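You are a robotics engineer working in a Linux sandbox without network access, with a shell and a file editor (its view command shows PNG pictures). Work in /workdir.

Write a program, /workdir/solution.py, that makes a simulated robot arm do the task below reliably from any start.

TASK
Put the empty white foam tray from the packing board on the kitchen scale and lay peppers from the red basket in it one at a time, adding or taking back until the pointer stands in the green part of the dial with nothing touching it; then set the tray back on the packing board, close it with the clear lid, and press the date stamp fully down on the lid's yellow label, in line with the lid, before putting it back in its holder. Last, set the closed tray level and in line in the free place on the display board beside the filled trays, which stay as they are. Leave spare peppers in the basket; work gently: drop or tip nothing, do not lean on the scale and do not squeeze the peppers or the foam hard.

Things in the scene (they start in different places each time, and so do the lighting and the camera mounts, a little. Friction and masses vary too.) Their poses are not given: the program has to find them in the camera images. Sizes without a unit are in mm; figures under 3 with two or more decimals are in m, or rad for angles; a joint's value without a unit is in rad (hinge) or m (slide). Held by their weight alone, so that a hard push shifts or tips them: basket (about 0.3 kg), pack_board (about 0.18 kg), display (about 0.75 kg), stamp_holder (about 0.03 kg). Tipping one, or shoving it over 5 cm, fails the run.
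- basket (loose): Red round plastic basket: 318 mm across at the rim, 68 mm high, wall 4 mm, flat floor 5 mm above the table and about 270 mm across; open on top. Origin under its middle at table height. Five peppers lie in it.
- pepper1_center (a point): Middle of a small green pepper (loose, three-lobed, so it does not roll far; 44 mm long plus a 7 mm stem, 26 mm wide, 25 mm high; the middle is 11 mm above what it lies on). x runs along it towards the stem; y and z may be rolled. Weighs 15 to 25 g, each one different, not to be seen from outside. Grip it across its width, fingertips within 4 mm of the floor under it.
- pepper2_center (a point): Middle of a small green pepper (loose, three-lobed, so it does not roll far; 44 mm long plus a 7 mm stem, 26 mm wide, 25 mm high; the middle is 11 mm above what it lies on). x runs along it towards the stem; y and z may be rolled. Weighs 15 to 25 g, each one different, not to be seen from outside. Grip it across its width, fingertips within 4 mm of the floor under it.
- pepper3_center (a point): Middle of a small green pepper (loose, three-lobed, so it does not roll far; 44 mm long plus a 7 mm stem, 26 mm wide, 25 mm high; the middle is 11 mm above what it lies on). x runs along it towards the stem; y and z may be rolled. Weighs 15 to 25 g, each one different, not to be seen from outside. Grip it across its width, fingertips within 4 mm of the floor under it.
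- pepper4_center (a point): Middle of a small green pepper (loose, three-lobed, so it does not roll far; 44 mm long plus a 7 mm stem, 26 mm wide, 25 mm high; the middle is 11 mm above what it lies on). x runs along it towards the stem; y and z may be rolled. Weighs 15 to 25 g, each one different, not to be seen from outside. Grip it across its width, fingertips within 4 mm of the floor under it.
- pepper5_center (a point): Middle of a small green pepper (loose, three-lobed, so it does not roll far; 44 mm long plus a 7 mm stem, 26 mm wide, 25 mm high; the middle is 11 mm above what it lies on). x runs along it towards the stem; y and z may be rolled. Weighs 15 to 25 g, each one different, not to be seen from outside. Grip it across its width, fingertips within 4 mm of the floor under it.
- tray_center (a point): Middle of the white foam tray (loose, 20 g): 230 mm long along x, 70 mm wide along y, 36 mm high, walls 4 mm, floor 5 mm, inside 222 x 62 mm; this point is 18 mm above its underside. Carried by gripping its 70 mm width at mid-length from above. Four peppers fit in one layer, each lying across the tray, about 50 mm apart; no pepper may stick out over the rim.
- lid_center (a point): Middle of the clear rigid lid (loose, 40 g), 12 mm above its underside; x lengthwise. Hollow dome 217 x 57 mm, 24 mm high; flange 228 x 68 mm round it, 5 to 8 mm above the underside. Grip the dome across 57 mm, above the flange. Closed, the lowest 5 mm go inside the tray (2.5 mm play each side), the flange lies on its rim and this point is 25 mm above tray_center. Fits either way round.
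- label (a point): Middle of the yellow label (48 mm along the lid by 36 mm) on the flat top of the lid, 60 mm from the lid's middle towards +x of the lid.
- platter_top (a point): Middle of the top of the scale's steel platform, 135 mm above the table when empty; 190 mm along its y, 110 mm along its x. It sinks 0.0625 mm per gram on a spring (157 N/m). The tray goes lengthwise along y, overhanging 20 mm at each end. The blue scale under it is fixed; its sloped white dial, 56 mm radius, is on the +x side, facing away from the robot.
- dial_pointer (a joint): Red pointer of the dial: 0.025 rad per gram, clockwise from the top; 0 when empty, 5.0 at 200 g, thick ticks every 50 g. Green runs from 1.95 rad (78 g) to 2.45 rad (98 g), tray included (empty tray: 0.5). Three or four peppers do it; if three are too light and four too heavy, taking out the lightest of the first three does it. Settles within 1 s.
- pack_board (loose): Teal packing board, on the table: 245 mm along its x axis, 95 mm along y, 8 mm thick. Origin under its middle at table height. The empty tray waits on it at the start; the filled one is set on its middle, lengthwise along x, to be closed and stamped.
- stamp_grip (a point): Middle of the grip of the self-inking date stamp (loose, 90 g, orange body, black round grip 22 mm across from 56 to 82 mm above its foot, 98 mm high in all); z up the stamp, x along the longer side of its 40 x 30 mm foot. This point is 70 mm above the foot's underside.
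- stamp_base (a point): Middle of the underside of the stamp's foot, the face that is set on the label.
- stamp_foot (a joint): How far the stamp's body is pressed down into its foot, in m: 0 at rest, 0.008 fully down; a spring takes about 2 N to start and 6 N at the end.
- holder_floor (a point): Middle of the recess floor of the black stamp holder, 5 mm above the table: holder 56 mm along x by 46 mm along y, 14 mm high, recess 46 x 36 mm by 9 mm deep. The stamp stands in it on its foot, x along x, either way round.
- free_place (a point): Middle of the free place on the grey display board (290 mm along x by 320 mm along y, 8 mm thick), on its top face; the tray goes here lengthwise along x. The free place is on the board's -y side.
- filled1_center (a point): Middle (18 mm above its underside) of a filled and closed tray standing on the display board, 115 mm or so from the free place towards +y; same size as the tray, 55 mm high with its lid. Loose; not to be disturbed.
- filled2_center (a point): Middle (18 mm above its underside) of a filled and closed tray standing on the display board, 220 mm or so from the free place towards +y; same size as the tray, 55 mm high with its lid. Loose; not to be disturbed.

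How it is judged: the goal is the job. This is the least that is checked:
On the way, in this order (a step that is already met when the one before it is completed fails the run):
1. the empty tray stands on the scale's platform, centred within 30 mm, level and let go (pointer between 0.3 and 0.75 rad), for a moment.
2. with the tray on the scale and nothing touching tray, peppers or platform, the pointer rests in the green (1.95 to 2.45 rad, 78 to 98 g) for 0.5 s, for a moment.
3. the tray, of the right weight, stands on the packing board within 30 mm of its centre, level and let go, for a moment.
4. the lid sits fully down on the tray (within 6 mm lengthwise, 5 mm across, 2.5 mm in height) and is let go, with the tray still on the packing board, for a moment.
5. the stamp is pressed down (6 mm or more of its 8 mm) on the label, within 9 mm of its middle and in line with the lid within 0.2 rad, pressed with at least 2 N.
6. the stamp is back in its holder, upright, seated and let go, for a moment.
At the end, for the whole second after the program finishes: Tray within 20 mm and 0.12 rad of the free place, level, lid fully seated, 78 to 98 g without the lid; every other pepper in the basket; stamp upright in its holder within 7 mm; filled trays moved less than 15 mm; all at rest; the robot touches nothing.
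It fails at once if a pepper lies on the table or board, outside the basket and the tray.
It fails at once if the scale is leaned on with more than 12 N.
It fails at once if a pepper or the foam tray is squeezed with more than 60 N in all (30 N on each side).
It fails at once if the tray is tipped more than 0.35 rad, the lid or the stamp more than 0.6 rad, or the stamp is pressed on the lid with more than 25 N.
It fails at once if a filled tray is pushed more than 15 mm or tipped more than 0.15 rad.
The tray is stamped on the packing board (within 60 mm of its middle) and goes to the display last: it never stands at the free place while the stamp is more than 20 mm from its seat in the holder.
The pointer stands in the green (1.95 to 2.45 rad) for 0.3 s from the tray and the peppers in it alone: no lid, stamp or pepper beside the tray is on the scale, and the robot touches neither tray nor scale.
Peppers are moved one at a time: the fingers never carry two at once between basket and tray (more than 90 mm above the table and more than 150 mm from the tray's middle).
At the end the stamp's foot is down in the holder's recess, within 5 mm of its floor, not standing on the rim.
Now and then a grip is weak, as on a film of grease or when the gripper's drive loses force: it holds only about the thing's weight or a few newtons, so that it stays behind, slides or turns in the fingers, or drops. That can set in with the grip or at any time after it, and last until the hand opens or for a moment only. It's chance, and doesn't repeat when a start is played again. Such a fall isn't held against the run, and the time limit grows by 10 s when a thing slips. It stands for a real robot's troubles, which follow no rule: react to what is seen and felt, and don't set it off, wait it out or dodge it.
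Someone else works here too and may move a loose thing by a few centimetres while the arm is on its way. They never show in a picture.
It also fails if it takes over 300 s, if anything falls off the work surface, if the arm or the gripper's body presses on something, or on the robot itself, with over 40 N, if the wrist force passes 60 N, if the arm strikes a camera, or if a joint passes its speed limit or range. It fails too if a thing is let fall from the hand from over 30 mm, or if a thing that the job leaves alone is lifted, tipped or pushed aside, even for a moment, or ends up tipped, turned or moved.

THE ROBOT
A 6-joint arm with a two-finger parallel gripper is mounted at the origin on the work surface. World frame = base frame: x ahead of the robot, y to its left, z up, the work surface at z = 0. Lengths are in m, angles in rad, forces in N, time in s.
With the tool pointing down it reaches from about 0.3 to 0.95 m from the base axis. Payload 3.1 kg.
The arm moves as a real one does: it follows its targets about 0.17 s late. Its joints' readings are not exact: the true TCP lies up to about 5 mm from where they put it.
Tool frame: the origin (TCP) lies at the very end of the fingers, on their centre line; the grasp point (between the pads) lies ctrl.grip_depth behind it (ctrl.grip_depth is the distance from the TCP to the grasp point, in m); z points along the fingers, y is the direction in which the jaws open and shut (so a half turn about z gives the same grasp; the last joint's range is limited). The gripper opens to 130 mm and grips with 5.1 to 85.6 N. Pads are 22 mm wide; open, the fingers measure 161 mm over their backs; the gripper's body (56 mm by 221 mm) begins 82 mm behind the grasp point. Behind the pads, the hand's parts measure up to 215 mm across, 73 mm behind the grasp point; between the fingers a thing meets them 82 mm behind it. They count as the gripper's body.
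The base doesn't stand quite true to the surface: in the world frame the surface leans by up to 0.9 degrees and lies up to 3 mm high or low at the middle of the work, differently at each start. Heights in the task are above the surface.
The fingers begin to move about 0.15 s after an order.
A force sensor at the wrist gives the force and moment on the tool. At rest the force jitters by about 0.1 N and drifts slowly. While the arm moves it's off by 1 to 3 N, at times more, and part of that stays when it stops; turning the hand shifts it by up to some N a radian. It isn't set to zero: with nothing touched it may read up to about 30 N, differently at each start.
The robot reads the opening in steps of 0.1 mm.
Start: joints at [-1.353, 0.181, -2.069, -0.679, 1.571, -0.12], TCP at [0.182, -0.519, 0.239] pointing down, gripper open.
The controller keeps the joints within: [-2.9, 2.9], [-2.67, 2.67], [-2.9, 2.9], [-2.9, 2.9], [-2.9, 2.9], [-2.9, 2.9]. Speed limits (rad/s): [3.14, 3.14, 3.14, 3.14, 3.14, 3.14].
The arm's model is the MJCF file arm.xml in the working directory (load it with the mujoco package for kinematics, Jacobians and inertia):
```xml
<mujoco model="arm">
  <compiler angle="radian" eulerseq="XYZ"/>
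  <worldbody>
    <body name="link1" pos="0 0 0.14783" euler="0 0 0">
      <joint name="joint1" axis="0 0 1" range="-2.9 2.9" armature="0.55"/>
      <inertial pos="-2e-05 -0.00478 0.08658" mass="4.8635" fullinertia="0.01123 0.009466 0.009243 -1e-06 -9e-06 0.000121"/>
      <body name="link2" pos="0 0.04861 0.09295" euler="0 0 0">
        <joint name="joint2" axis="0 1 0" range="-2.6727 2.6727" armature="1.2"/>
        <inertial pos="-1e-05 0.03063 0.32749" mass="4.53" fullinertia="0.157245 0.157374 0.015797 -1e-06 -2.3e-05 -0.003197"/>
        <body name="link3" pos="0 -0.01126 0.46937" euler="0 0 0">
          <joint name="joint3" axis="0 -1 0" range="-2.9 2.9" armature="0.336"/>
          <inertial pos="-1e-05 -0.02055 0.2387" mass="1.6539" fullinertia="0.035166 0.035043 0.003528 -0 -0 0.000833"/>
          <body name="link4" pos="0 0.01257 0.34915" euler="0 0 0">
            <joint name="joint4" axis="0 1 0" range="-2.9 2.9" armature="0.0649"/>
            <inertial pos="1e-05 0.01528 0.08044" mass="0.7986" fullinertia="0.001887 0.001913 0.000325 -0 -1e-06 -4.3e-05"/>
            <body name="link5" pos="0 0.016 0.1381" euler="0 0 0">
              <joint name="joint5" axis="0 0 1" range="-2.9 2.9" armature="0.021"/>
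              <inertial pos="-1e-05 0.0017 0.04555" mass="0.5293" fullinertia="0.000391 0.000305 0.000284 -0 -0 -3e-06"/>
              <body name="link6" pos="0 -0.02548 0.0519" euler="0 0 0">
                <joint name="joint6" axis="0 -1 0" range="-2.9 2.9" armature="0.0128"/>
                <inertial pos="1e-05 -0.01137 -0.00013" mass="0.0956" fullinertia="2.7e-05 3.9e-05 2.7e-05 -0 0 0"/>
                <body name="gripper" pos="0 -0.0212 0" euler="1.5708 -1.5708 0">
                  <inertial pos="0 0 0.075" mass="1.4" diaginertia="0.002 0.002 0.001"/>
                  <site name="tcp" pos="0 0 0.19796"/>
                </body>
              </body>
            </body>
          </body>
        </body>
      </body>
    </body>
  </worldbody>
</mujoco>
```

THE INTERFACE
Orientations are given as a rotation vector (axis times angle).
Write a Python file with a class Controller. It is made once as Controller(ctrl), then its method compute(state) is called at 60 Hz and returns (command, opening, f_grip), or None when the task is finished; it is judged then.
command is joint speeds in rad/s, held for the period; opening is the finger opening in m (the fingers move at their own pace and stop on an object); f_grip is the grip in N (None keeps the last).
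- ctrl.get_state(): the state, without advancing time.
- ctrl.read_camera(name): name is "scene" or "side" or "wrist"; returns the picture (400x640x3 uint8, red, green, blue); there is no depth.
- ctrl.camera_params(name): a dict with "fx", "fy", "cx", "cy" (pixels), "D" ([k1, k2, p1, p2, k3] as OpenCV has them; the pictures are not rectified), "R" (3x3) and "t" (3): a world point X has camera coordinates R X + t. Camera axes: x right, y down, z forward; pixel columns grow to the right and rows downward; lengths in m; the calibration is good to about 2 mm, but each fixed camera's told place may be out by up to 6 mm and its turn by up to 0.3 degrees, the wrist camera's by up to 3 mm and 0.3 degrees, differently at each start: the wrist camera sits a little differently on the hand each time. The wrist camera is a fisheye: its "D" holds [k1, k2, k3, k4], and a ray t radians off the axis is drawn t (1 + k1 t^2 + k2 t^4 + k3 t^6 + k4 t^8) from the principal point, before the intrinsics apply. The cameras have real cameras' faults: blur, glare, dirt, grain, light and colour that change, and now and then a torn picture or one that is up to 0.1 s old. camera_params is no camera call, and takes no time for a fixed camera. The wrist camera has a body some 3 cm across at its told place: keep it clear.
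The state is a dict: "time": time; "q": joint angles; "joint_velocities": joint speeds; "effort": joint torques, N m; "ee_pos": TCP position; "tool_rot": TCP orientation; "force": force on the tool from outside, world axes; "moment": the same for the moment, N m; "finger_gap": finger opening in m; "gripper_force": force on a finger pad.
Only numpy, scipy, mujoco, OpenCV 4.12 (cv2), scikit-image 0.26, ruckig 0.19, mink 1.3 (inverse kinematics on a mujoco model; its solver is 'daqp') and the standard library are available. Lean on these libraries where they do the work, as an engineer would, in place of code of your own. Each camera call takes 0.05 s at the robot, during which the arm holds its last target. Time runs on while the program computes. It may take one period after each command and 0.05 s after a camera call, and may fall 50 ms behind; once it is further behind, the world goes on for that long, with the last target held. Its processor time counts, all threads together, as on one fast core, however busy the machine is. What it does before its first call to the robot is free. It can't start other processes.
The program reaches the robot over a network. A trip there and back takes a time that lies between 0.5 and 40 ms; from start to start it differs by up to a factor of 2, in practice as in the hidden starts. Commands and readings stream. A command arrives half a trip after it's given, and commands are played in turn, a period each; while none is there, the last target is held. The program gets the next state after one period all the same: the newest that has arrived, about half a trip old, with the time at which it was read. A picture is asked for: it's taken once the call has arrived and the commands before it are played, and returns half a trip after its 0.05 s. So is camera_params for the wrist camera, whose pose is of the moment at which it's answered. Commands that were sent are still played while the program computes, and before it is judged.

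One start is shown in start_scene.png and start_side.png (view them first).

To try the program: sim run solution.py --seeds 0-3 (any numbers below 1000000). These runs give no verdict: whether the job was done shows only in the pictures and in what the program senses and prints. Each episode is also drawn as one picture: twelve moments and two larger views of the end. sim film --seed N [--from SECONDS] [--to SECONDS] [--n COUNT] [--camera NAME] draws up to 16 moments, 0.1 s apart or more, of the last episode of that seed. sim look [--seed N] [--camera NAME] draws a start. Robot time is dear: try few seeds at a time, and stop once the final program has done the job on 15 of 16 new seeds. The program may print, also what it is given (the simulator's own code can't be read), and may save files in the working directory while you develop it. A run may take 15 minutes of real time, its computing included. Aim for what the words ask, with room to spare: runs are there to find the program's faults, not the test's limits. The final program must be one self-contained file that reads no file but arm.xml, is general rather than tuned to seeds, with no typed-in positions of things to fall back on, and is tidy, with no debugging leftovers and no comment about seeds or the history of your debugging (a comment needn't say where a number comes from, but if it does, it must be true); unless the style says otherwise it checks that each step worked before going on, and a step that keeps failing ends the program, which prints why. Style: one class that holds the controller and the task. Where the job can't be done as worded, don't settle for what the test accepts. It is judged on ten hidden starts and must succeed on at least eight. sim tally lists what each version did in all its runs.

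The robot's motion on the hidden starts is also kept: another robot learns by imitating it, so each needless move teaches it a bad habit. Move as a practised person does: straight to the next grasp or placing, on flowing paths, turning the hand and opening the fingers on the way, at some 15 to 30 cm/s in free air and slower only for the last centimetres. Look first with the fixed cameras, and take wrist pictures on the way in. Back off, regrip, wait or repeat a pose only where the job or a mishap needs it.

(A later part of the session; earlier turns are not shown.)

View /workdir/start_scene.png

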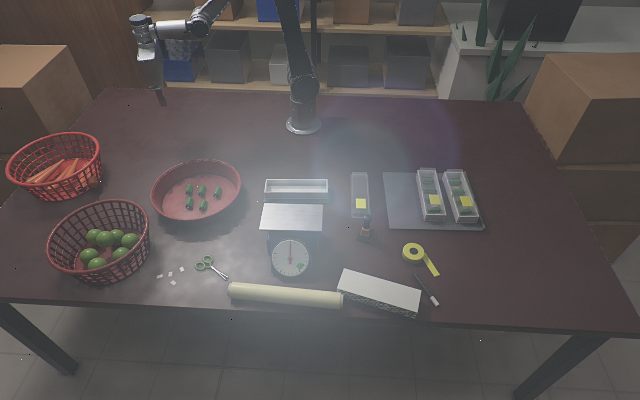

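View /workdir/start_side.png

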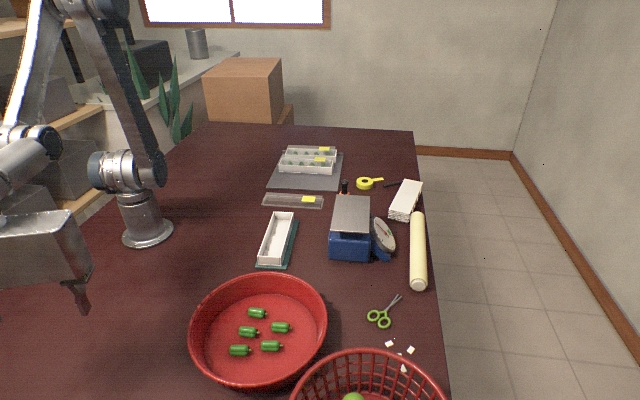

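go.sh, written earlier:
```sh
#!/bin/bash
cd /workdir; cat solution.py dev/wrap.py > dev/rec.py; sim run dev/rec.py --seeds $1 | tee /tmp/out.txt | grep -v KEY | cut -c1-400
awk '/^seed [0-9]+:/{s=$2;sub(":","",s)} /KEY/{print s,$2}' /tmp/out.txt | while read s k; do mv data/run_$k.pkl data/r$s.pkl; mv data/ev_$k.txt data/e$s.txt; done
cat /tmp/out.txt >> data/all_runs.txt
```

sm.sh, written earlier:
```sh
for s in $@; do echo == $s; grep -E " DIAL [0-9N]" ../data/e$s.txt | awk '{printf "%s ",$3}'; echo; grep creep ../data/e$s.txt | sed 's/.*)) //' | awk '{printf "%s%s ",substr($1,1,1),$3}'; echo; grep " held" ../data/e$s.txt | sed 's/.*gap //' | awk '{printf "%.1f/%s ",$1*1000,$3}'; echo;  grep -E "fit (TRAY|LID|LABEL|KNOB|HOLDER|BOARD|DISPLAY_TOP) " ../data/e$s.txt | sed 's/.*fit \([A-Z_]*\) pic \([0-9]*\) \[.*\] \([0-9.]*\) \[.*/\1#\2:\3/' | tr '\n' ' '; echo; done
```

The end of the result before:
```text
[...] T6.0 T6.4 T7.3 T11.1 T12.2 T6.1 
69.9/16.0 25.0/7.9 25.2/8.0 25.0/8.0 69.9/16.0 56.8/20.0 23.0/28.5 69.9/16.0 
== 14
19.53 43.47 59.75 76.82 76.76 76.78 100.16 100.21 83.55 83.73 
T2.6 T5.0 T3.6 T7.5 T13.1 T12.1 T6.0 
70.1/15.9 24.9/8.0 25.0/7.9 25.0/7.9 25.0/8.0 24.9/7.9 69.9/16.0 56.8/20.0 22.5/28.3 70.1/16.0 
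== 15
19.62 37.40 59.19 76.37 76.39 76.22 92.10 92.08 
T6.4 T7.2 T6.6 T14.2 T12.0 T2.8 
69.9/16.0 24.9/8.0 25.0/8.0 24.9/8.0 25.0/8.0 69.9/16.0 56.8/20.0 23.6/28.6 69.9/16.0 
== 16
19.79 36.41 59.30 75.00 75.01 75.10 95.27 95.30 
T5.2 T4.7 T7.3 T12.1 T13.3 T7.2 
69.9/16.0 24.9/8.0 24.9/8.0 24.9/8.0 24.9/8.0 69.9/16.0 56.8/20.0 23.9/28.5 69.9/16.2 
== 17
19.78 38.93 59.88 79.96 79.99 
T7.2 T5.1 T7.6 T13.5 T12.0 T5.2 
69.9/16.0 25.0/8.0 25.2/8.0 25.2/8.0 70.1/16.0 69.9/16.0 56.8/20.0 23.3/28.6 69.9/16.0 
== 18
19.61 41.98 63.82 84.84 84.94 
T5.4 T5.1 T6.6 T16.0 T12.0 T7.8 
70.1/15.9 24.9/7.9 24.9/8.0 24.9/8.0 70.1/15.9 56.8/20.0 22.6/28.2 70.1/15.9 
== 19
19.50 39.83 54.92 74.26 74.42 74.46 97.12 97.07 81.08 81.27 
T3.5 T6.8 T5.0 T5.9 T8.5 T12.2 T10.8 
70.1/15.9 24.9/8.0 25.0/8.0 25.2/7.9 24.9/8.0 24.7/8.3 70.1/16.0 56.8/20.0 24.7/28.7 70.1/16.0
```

```bash
cd /workdir; sed -n 1,480p solution.py
```

```bash
cd /workdir; sed -n 481,900p solution.py
```

```bash
cd /workdir; sed -n 901,1400p solution.py; cat dev/wrap.py dev/go.sh dev/sm.sh
```

```text
"""Weigh peppers into a foam tray, close it, date-stamp it and put it on display.

A pose is [x, y, z, yaw]: of the TCP with the tool pointing down, or of the middle of a thing's
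underside. Things are found by matching their outlines in the pictures, first in the fixed cameras
and then in the wrist camera on the way in. The task is a generator that yields once per period.
"""
from collections import Counter, deque, namedtuple
from types import SimpleNamespace

import cv2
import mujoco
import numpy as np
import ruckig
from scipy.ndimage import binary_fill_holes
from scipy.optimize import least_squares
from scipy.spatial.distance import cdist
from scipy.spatial.transform import Rotation

DT = 1 / 60
UP = np.array([0.0, 0.0, 1.0, 0.0])

# Colours, as weights on red, green and blue. An outline of colour ANY may have any contrast.
ANY = (0.0, 0.0, 0.0)
LIGHT = (0.33, 0.34, 0.33)
DARK = (-0.33, -0.34, -0.33)
RED = (1.0, -0.6, -0.4)
GREEN = (-0.6, 1.0, -0.4)
BLUE = (-0.8, -0.2, 1.0)
TEAL = (-1.0, 0.8, 0.2)
YELLOW = (0.5, 0.5, -1.0)
AMBER = (0.0, 1.0, -1.0)
ORANGE = (1.0, 0.0, -1.0)


def pose(x=0.0, y=0.0, z=0.0, yaw=0.0):
    return np.array([x, y, z, yaw], float)


def to_world(frame, points):
    """Points given in a frame, in world coordinates."""
    c, s = np.cos(frame[3]), np.sin(frame[3])
    return np.asarray(points) @ np.array([[c, s, 0], [-s, c, 0], [0, 0, 1]]) + frame[:3]


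def compose(a, b):
    return np.r_[to_world(a, b[:3]), a[3] + b[3]]


def invert(a):
    return -np.r_[to_world(pose(yaw=-a[3]), a[:3]), a[3]]


def relative(frame, a):
    return compose(invert(frame), a)


def facing(a, yaw):
    """The pose, or its half turn, whichever points nearer to yaw."""
    return np.r_[a[:3], yaw + (a[3] - yaw + np.pi / 2) % np.pi - np.pi / 2]


def apart(a, b):
    return np.hypot(a[0] - b[0], a[1] - b[1])


def box(length, width, bottom, top, x=0.0, y=0.0):
    return np.array([[x + i * length / 2, y + j * width / 2, z]
                     for i in (-1, 1) for j in (-1, 1) for z in (bottom, top)])


def rectangle(length, width, z, colour, x=0.0, y=0.0, count=(14, 8), extent=0.85):
    """Samples of a level outline; a row is point (3), outward normal (3), colour inside (3)."""
    rows = []
    for side in (-1, 1):
        rows += [[x + u * length, y + side * width / 2, z, 0, side, 0, *colour]
                 for u in np.linspace(-extent / 2, extent / 2, count[0])]
        rows += [[x + side * length / 2, y + u * width, z, side, 0, 0, *colour]
                 for u in np.linspace(-extent / 2, extent / 2, count[1])]
    return np.array(rows)


def circle(radius, z, colour, count=32):
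    return np.array([[radius * np.cos(a), radius * np.sin(a), z, np.cos(a), np.sin(a), 0, *colour]
                     for a in np.arange(count) * 2 * np.pi / count])


def tint(outline, weight):
    """Points that should show their colour (or should not, if the weight is negative)."""
    return np.c_[outline[:, :3], outline[:, 6:], np.full(len(outline), weight / len(outline))]


def shape(edges, tints=()):
    return SimpleNamespace(edges=np.vstack(edges), tints=np.vstack([np.zeros((0, 7)), *tints]))


TRAY_HEIGHT, TRAY_FLOOR, LID_HEIGHT, LID_SEAT = 0.036, 0.005, 0.024, 0.031
BOARD_TOP, BASKET_FLOOR, HOLDER_FLOOR, PLATTER_TOP = 0.008, 0.005, 0.005, 0.135
LABEL_ON_LID = pose(0.06, 0.0, LID_HEIGHT)
FREE_PLACE = pose(0.0, -0.105, BOARD_TOP)
FILLED_PLACES = (0.010, 0.115)
PEPPER_PLACES = (0.073, -0.073, 0.0245, -0.0245)     # along the tray, in the order that balances it
DIAL_CENTRE, DIAL_SLOPE = (0.105, 0.0, 0.0655), 0.874
RAD_PER_GRAM, SINK_PER_GRAM, TICK_STEP = 0.025, 0.0000625, 0.25
GREEN_GRAMS, GREEN_SPREAD, READING_DOUBT = 88.0, 10.0, 1.0

TRAY_RIM = np.vstack([rectangle(0.230, 0.070, TRAY_HEIGHT, LIGHT, count=(16, 14))] + [
    [[x, side * 0.035, TRAY_HEIGHT, 0, side, 0, *LIGHT]]
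    for side in (-1, 1) for x in (-0.111, -0.108, -0.105, 0.105, 0.108, 0.111)])
TRAY_WHITE = tint(rectangle(0.2, 0.04, TRAY_HEIGHT, LIGHT, count=(6, 2)), 0.3)
TRAY = shape([TRAY_RIM])
TRAY_IN_HAND = shape([[[x, side * 0.035, TRAY_HEIGHT, 0, side, 0, *LIGHT]
                       for side in (-1, 1) for x in np.linspace(0.02, 0.05, 10)]])
TRAY_FROM_AFAR = shape([TRAY_RIM], [TRAY_WHITE])
TRAY_ON_BOARD = shape([TRAY_RIM[::2]],
                      [TRAY_WHITE, tint(rectangle(0.24, 0.088, 0.0, TEAL, count=(8, 4)), 2.0)])
BOARD = shape([rectangle(0.245, 0.095, BOARD_TOP, TEAL)],
              [tint(rectangle(0.225, 0.075, BOARD_TOP, TEAL, count=(6, 3)), 0.5)])
SCALE = shape([rectangle(0.110, 0.190, PLATTER_TOP, ANY, count=(8, 14))],
              [tint(rectangle(0.11, 0.14, 0.04, BLUE, count=(4, 5)), 1.0)])
DIAL = shape([row for row in circle(0.056, 0.0, LIGHT, 72) if row[0] > -0.012])   # without its top rim
BASKET = shape([circle(0.159, 0.068, ANY, 64)],
               [tint(circle(0.148, 0.068, RED, 24), 0.3), tint(circle(0.11, 0.005, RED, 24), 0.3)])
DISPLAY = shape([rectangle(0.290, 0.320, BOARD_TOP, ANY, count=(16, 16))],
                [tint(rectangle(0.02, 0.015, 0.063, AMBER, 0.06, y, (2, 1)), 0.15)
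                 for y in FILLED_PLACES])
DISPLAY_TOP = shape([rectangle(0.290, 0.320, BOARD_TOP, LIGHT, count=(30, 32), extent=0.96)])
LABEL_EDGE = rectangle(0.048, 0.036, LID_HEIGHT, YELLOW, x=0.06, count=(12, 10))
LABEL_TINTS = [tint(rectangle(0.034, 0.022, LID_HEIGHT, AMBER, x=0.06, count=(4, 3)), 0.6),
               tint(rectangle(0.068, 0.056, LID_HEIGHT, AMBER, x=0.06, count=(5, 4)), -0.6)]
FLANGE_EDGE = rectangle(0.228, 0.068, 0.008, LIGHT, count=(20, 8))
FLANGE = shape([FLANGE_EDGE])
LABEL = shape([LABEL_EDGE], LABEL_TINTS)
LID = shape([LABEL_EDGE, FLANGE_EDGE], LABEL_TINTS)
STAMP_FROM_AFAR = shape([circle(0.014, 0.088, DARK, 8)],
                        [tint(circle(radius, z, colour, 8), sign * weight)
                         for z, colour, weight in ((0.026, AMBER, 1.4), (0.026, RED, 0.6),
                                                   (-0.018, DARK, 1.0), (0.058, DARK, 1.6))
                         for radius, sign in ((0.006, 1), (0.035, -1))])
HOLDER_RIMS = [rectangle(0.056, 0.046, 0.009, ANY, count=(10, 8)),
               rectangle(0.046, 0.036, 0.009, ANY, count=(8, 6))]
HOLDER = shape([HOLDER_RIMS[0], rectangle(0.046, 0.036, 0.009, DARK, count=(10, 8))],
               [tint(rectangle(0.051, 0.041, 0.009, RED, count=(6, 4)), -0.5)])
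KNOB_EDGE = circle(0.0147, 0.091, ANY, 32)
KNOB = shape([KNOB_EDGE], [tint(rectangle(0.008, 0.012, 0.055, ORANGE, 0.013, count=(2, 3)), 0.3),
                           tint(circle(0.009, 0.091, ORANGE, 8), -0.3)])
STAMP = shape([KNOB_EDGE] + [rows[rows[:, 0] > -0.012] for rows in (
    rectangle(0.035, 0.024, 0.056, ANY, count=(10, 8)),
    rectangle(0.040, 0.030, 0.031, ANY, count=(8, 8)), *HOLDER_RIMS)])
PEPPER = shape([rectangle(0.044, 0.0255, 0.013, GREEN, count=(12, 5), extent=0.6)],
               [tint(rectangle(0.032, 0.016, 0.012, GREEN, count=(5, 2)), 0.5)])

HAND_BODY = box(0.056, 0.221, 0.084, 0.2)
SCALE_BODY = box(0.115, 0.195, 0.0, PLATTER_TOP + 0.003)
TRAY_BODY = box(0.234, 0.076, 0.0, TRAY_HEIGHT)
LID_BODY = box(0.228, 0.068, 0.0, LID_HEIGHT)
FILLED_BODIES = [box(0.24, 0.08, BOARD_TOP, 0.065, y=y) for y in FILLED_PLACES]
STAMP_BODY = box(0.048, 0.04, 0.0, 0.1)
PEPPER_BODY = box(0.066, 0.034, 0.0, 0.025)
LID_BLIND_SPOTS = [box(0.052, 0.04, LID_HEIGHT, LID_HEIGHT, x=0.06),
                   box(0.012, 0.07, 0.0, LID_HEIGHT, x=0.111),
                   *(box(0.23, 0.011, 0.0, LID_HEIGHT, y=y) for y in (-0.031, 0.031))]

# How each thing is held: its width, the opening on the way in, the grip force, the height of the
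# fingertips above its underside, its bulk, and the parts of it that the camera cannot see through.
Grip = namedtuple('Grip', 'name width opening force height body blind_spots')
TRAY_GRIP = Grip('tray', 0.070, 0.092, 16.0, 0.012, TRAY_BODY, [TRAY_BODY])
PEPPER_GRIP = Grip('pepper', 0.025, 0.040, 8.0, 0.002, PEPPER_BODY, [PEPPER_BODY])
PEPPER_END_GRIP = Grip('pepper', 0.046, 0.068, 8.0, 0.002, PEPPER_BODY[:, [1, 0, 2]],
                       [PEPPER_BODY[:, [1, 0, 2]]])
LID_GRIP = Grip('lid', 0.057, 0.080, 20.0, 0.012, LID_BODY, LID_BLIND_SPOTS)
STAMP_GRIP = Grip('stamp', 0.024, 0.055, 30.0, 0.054, STAMP_BODY, [STAMP_BODY])

# A thing as found: its pose, the share of its outline that lies on edges in the picture, and
# whether those edges fix the pose in every direction.
Match = namedtuple('Match', 'pose share pinned')

CRUISE, CLIMB, APPROACH, CREEP = 0.25, 0.19, 0.15, 0.010     # m/s
TURN_RADIUS = 0.17                                   # a turn is paced like an arc of this radius
ARM_DELAY, ARM_LAG = 0.11, 0.07
CLEARANCE = 0.022
WIDEST = 0.13
BUMP_FORCE = 6.0
TRIES = 5


def project(view, points):
    image = (points @ view.R.T + view.t) @ view.K.T
    return image[..., :2] / np.maximum(image[..., 2:], 1e-3)


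def sample(image, pixels):
    return cv2.remap(image, pixels.astype(np.float32), None, cv2.INTER_LINEAR)


def flatten(view, origin, column_step, row_step, size):
    """The picture redrawn on a plane in the world, and where on it the camera has a free view."""
    plane = view.K @ np.c_[view.R @ column_step, view.R @ row_step, view.R @ origin + view.t]
    flags = cv2.WARP_INVERSE_MAP | cv2.INTER_LINEAR
    return (cv2.warpPerspective(view.image, plane, size, flags=flags),
            cv2.warpPerspective(view.free, plane, size, flags=flags) == 255)


def from_above(view, corner, z, cell, size):
    """A map of the level z: columns run along x and rows along y."""
    half = cell / 2
    image, free = flatten(view, np.r_[corner - half / 2, z], [half, 0, 0], [0, half, 0],
                          (2 * size[0], 2 * size[1]))
    return cv2.resize(image, size, interpolation=cv2.INTER_AREA), free[::2, ::2] & free[1::2, 1::2]


def colourfulness(image, colour):
    """How strongly each pixel shows a colour, whatever the brightness."""
    value = image @ np.float32(colour)
    if abs(sum(colour)) > 0.5:
        usual = np.median(value[::3, ::3][value[::3, ::3] != 0]) if value[::3, ::3].any() else 0.0
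        return 0.3 * (value - usual) / (abs(usual) + 10)
    return value / (image @ np.float32(LIGHT) + 25)


def edge_field(image, free, colour):
    """Unit vectors across the edges, fading to zero where there is only grain.

    They point away from the colour; for ANY, which has no sides, their angle is doubled.
    """
    free = cv2.erode(free.astype(np.uint8), np.ones((3, 3))) > 0
    if any(colour):
        value = image @ np.float32(colour)
        a, b = -cv2.Sobel(value, -1, 1, 0), -cv2.Sobel(value, -1, 0, 1)
        power = a * a + b * b
        a, b = a * np.sqrt(power), b * np.sqrt(power)
    else:
        gx, gy = cv2.Sobel(image, -1, 1, 0), cv2.Sobel(image, -1, 0, 1)
        xx, yy, xy = (product @ np.float32(LIGHT) for product in (gx * gx, gy * gy, gx * gy))
        a, b, power = xx - yy, 2 * xy, xx + yy
    grain = 5 * np.median(power[free][::5]) + 400 if free.any() else 1.0
    return np.array([a, b]) * (free / (power + grain))


def search(views, model, centre, reach, yaws, cell, allowed=None):
    """The pose on a grid round centre at which the model matches best, and its score.

    Each edge sample reads three map layers (two for direction, one that gives a middling score
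    where no camera sees it) and each tint reads one.
    """
    edges, tints, count = model.edges, model.tints, len(model.edges)
    points = np.vstack([np.repeat(edges[:, :3], 3, axis=0), tints[:, :3]])
    margin = int(np.hypot(points[:, 0], points[:, 1]).max() / cell) + 2
    steps = (np.ones(2) * reach / cell).astype(int)
    corner = centre[:2] - (steps + margin) * cell
    size = tuple(int(n) for n in 2 * (steps + margin) + 1)
    maps = {z: [from_above(view, corner, centre[2] + z, cell, size) for view in views]
            for z in set(points[:, 2])}
    witnesses = {z: sum(np.float32(free) for _, free in maps[z]) for z in maps}
    layers, edge_layers, tint_layers = [], np.zeros((count, 3), int), np.zeros(len(tints), int)
    kinds, kind_of = np.unique(edges[:, [2, 6, 7, 8]], axis=0, return_inverse=True)
    for k, (z, *colour) in enumerate(kinds):
        edge_layers[kind_of.ravel() == k] = len(layers) + np.arange(3)
        layers += [*sum(edge_field(*m, colour) for m in maps[z]) / np.maximum(witnesses[z], 1),
                   witnesses[z] == 0]
    kinds, kind_of = np.unique(tints[:, 2:6], axis=0, return_inverse=True)
    for k, (z, *colour) in enumerate(kinds):
        tint_layers[kind_of.ravel() == k] = len(layers)
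        layers.append(sum(np.clip(colourfulness(image, colour) / 0.25, 0, 1.5) * free
                          for image, free in maps[z]) / np.maximum(witnesses[z], 1))
    layer_of = np.r_[edge_layers.ravel(), tint_layers]
    windows = np.lib.stride_tricks.sliding_window_view(
        np.float32(layers), tuple(2 * steps[::-1] + 1), axis=(1, 2))
    xs, ys = np.meshgrid(*(centre[k] + np.arange(-steps[k], steps[k] + 1) * cell for k in (0, 1)))
    barred = 0 if allowed is None else 10 * ~allowed(xs, ys)
    best, best_score = None, -np.inf
    for yaw in centre[3] + np.asarray(yaws):
        at = np.rint(to_world(pose(yaw=yaw), points) / cell).astype(int) + margin
        angle = np.arctan2(edges[:, 4], edges[:, 3]) + yaw
        angle *= np.where(edges[:, 6:].any(axis=1), 1, 2)
        weights = np.c_[np.cos(angle), np.sin(angle), np.full(count, 0.45)] / count
        scores = np.einsum('n,nij->ij', np.float32(np.r_[weights.ravel(), tints[:, 6]]),
                           windows[layer_of, at[:, 1], at[:, 0]]) - barred
        k = scores.argmax()
        if scores.flat[k] > best_score:
            best, best_score = pose(xs.flat[k], ys.flat[k], centre[2], yaw), scores.flat[k]
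    return best, best_score


def fit(views, model, start, height_doubt=0.004, spans=(5, 2.5, 2)):
    """Pull the model's outlines onto the nearest edges, looking spans pixels to each side.

    Returns the pose, the share of the visible outline that lies on an edge, and how many samples
    on edges hold the pose lengthwise and crosswise.
    """
    points, normals, colours = np.split(model.edges, 3, axis=1)
    plain = ~colours.any(axis=1)
    doubt = np.array([0.03, 0.03, height_doubt, 0.3])
    guess = start.copy()
    for span in spans:
        offsets = np.arange(-span - 1, span + 1.1, 0.5)
        found = []
        for view in views:
            pixels = project(view, to_world(guess, points))
            along = project(view, to_world(guess, points + 1e-4 * np.cross(UP[:3], normals)))
            outward = (along - pixels)[:, ::-1] * [-1, 1]
            outward /= np.linalg.norm(outward, axis=1, keepdims=True) + 1e-12
            line = pixels[:, None] + offsets[:, None] * outward[:, None]
            profile = sample(view.image, line)
            step = profile[:, :-3] - profile[:, 3:]
            contrast = np.einsum('nkc,nc->nk', step, colours)
            contrast[plain] = np.linalg.norm(step[plain], axis=2) / 1.7
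            peak = contrast[:, 1:-1].argmax(axis=1) + 1
            before, top, after = (contrast[np.arange(len(peak)), peak + k] for k in (-1, 0, 1))
            shift = offsets[peak] + 0.75 + 0.25 * (after - before) / np.maximum(
                2 * top - before - after, 1e-3)
            visible = sample(view.free, line).min(axis=1) == 255
            sharp = visible & (top > 2.5) & (top >= np.maximum(before, after))
            found.append((view, pixels + np.where(sharp, shift, 0)[:, None] * outward, outward,
                          sharp * np.sqrt(np.clip(top / 15, 0, 1)), visible))

        def misses(candidate):
            world = to_world(candidate, points)
            return np.concatenate([((project(view, world) - edge) * outward).sum(axis=1)
                                   for view, edge, outward, _, _ in found])

        weights = np.concatenate([f[3] for f in found])
        guess = least_squares(lambda p: np.r_[misses(p) * weights, (p - start) / doubt], guess,
                              loss=robust_loss(span / 4), x_scale=[1, 1, 3, 10], xtol=1e-5,
                              ftol=1e-3, max_nfev=8).x
    on_edge = ((weights > 0) & (np.abs(misses(guess)) < 1.0)).reshape(len(views), -1)
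    share = on_edge.sum() / max(sum(f[4].sum() for f in found), 1)
    return guess, share, on_edge.sum(axis=0) @ normals[:, :2] ** 2


def robust_loss(scale):
    """Cauchy loss for the edge samples, plain squares for the four terms of the prior."""
    def loss(squares):
        grown = 1 + squares / scale ** 2
        rho = np.array([scale ** 2 * np.log(grown), 1 / grown, np.zeros_like(grown)])
        rho[0, -4:], rho[1, -4:] = squares[-4:], 1
        return rho
    return loss


def make_lens(params):
    """Maps that turn a camera's pictures into those of a pinhole camera."""
    K = np.array([[params['fx'], 0, params['cx']], [0, params['fy'], params['cy']], [0, 0, 1]])
    D = np.asarray(params['D'], float)
    fisheye = len(D) == 4
    border = np.array([100, 30] if fisheye else [0, 0])
    pinhole = K.copy()
    pinhole[:2, 2] += border
    size = (640 + 2 * int(border[0]), 400 + 2 * int(border[1]))
    maps = (cv2.fisheye if fisheye else cv2).initUndistortRectifyMap(
        K, D, np.eye(3), pinhole, size, cv2.CV_16SC2)
    free = cv2.remap(np.full((400, 640), 255, np.uint8), *maps, cv2.INTER_LINEAR)
    return SimpleNamespace(K=pinhole, maps=maps, free=free,
                           R=np.asarray(params['R']), t=np.asarray(params['t']))


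def hide(view, corners):
    """Mark what lies behind a convex body as out of sight."""
    pixels = np.clip(project(view, corners), -4000, 4000).astype(np.int32)
    cv2.fillConvexPoly(view.free, cv2.convexHull(pixels), 0)


def hand_parts(gap):
    """Boxes round the gripper's body, jaws and fingers, in the TCP's pose frame."""
    parts = [box(0.07, 0.26, 0.09, 0.1, x=-0.012)]
    for side in (-1, 1):
        parts += [box(0.026, 0.016, -0.001, 0.04, y=side * (gap / 2 + 0.006)),
                  box(0.028, 0.026, 0.03, 0.09, y=side * (gap / 2 + 0.011)),
                  box(0.038, 0.05, 0.08, 0.09, y=side * (gap / 2 + 0.025))]
    return parts


def locate(views, model, guess, reach=0.05, turn=0.3, height_doubt=0.006, cell=0.0025):
    """Fit the model from a guess and from the best place round it, and keep the better fit."""
    rough, _ = search(views, model, guess, reach, np.arange(-turn, turn + 0.01, 0.05), cell)
    matches = []
    for start in (guess, rough):
        found, share, support = fit(views, model, start, height_doubt, (2000 * cell, 2.5, 2))
        matches.append(Match(found, share, support.min() >= 5))
    return max(matches, key=lambda match: match.share + 0.2 * match.pinned)


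def locate_stamp(view, guess, reach=0.06):
    """The knob gives the stamp's place, and the straight edges round it give its direction."""
    knob, score = search([view], KNOB, guess, reach, [0.0], 0.0015)
    knob, share, _ = fit([view], KNOB, knob, 0.001, (3, 2))
    cell, side = 0.001, 90
    bare = SimpleNamespace(**{**vars(view), 'free': view.free.copy()})
    hide(bare, to_world(knob, np.vstack([circle(0.017, 0.091, ANY), circle(0.012, 0.056, ANY)])[:, :3]))
    image, free = from_above(bare, knob[:2] - cell * side / 2, knob[2] + 0.015, cell, (side, side))
    a, b = edge_field(cv2.GaussianBlur(image, (0, 0), 1.0), free, ANY)
    near = np.hypot(*(np.indices((side, side)) - side / 2)) * cell < 0.036
    direction = np.angle(((a + 1j * b)[near] ** 2).sum()) / 4
    yaws = np.array([facing(pose(yaw=direction + k * np.pi / 2), guess[3])[3] for k in (0, 1)])
    rough, _ = max((search([view], STAMP, np.r_[knob[:3] + UP[:3] * dz, 0.0], 0.004,
                           np.add.outer(yaws, [-0.06, 0, 0.06]).ravel(), 0.0012)
                    for dz in (-0.003, 0.0, 0.003)), key=lambda match: match[1])
    whole, _, _ = fit([view], STAMP, rough, 0.002, (2.5, 2))
    return Match(np.r_[knob[:3], whole[3]], share, score > 0.5)


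def locate_lid(view, guess, reach=0.06):
    """The label and the flange give the lid's place; the flange's crisp edge gives its height."""
    found, share, pinned = locate([view], LID, guess, reach)
    flange, flange_share, _ = fit([view], FLANGE, found, 0.004, (2,))
    found[2] = flange[2]
    return Match(fit([view], LID, found, 0.0001, (2,))[0], max(share, flange_share), pinned)


def greenness(image):
    red, green, blue = cv2.split(cv2.GaussianBlur(image, (0, 0), 0.8))
    return np.minimum(green - 0.65 * red - 0.35 * blue, green - blue) / (green + 20)


def find_peppers(view, centre, reach):
    """Peppers lying on the level of centre, each with how much its neighbours crowd a grip on it."""
    cell = 0.0015
    side, corner = int(2 * reach / cell), centre[:2] - reach
    image, free = from_above(view, corner, centre[2] + 0.013, cell, (side, side))
    green = greenness(image) * free
    green = np.uint8(green > max(0.025, 0.2 * np.percentile(green, 99.7)))
    disc = cv2.getStructuringElement(cv2.MORPH_ELLIPSE, (7, 7))
    green = np.uint8(binary_fill_holes(cv2.morphologyEx(green, cv2.MORPH_CLOSE, disc)))
    green = cv2.morphologyEx(green, cv2.MORPH_OPEN, disc)
    count, labels = cv2.connectedComponents(green)
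    spots, owner = np.argwhere(labels)[:, ::-1] * cell + corner, labels[labels > 0]
    peppers = []
    for label in range(1, count):
        own = spots[owner == label]
        area = len(own) * cell ** 2
        if area < 350e-6:
            continue
        axis = np.linalg.eigh(np.cov(own.T))[1][:, 1]
        others = spots[owner != label] - own.mean(axis=0)
        beside = (np.abs(others @ axis) < 0.013) & (np.abs(others @ [-axis[1], axis[0]]) < 0.033)
        peppers.append(SimpleNamespace(
            pose=pose(*own.mean(axis=0), centre[2], np.arctan2(axis[1], axis[0])), area=area,
            crowding=min(beside.sum() / 40, 1) + 2 * (area > 1750e-6)))
    return peppers


def outline_pepper(view, pepper, yaw):
    """A pepper's pose, centred on its whole length with the stem, and the score of the match."""
    found, score = search([view], PEPPER, pepper.pose, 0.02, np.arange(-1.5, 1.6, 0.1), 0.0015)
    found = facing(fit([view], PEPPER, found, 0.0001, (4, 3))[0], yaw)
    tips = [np.array([[[end * x, y, 0.012] for x in np.arange(0.025, 0.0295, 0.001)]
                      for y in np.arange(-0.005, 0.0055, 0.001)]) for end in (1, -1)]
    front, back = (greenness(sample(view.image, project(view, to_world(found, tip)))).mean(axis=1)
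                   for tip in tips)
    stem = np.clip((np.ptp(front) - np.ptp(back)) / 0.06, -1, 1)
    return compose(found, pose(0.003 * stem)), score


def read_dial(view, scale):
    """The grams shown, from the pointer's angle to the ticks; None if unreadable."""
    axes = Rotation.from_euler('ZY', [scale[3], DIAL_SLOPE]).as_matrix()
    face = SimpleNamespace(**{**vars(view), 'R': view.R @ axes,
                              't': view.R @ to_world(scale, DIAL_CENTRE) + view.t})
    centre, _ = search([face], DIAL, pose(), 0.02, [0.0], 0.002)
    centre, share, _ = fit([face], DIAL, centre, 0.004, (4, 2))
    cell, side = 0.0005, 221
    x, y = (np.indices((side, side))[::-1] - side // 2) * cell
    radius, angle = np.hypot(x, y), (np.arctan2(y, -x) + 0.5) % (2 * np.pi) - 0.5

    def level(height):
        origin = centre[:3] + [x[0, 0], y[0, 0], height]
        return flatten(face, origin, [cell, 0, 0], [0, cell, 0], (side, side))[0]

    needle = level(0.0027)
    inner = radius < 0.042
    red = needle[..., 0] - needle[..., 1:].max(axis=2)
    red = (red - np.median(red[inner])) * inner
    if share < 0.6 or np.percentile(red, 99.5) < 10:
        return None
    red = np.clip(red / np.percentile(red, 99.5) - 0.3, 0, 0.5)
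    heading = np.angle((red * np.exp(1j * angle))[radius > 0.018].sum())
    for width in (0.007, 0.005, 0.005):
        along, across = radius * np.cos(angle - heading), radius * np.sin(angle - heading)
        # The raised hub and the stretch over the green paint would bend the line.
        shaft = ((red > 0) & (np.abs(across) < width)
                 & (np.abs(along) > 0.008) & (np.abs(along - 0.005) < 0.02))
```

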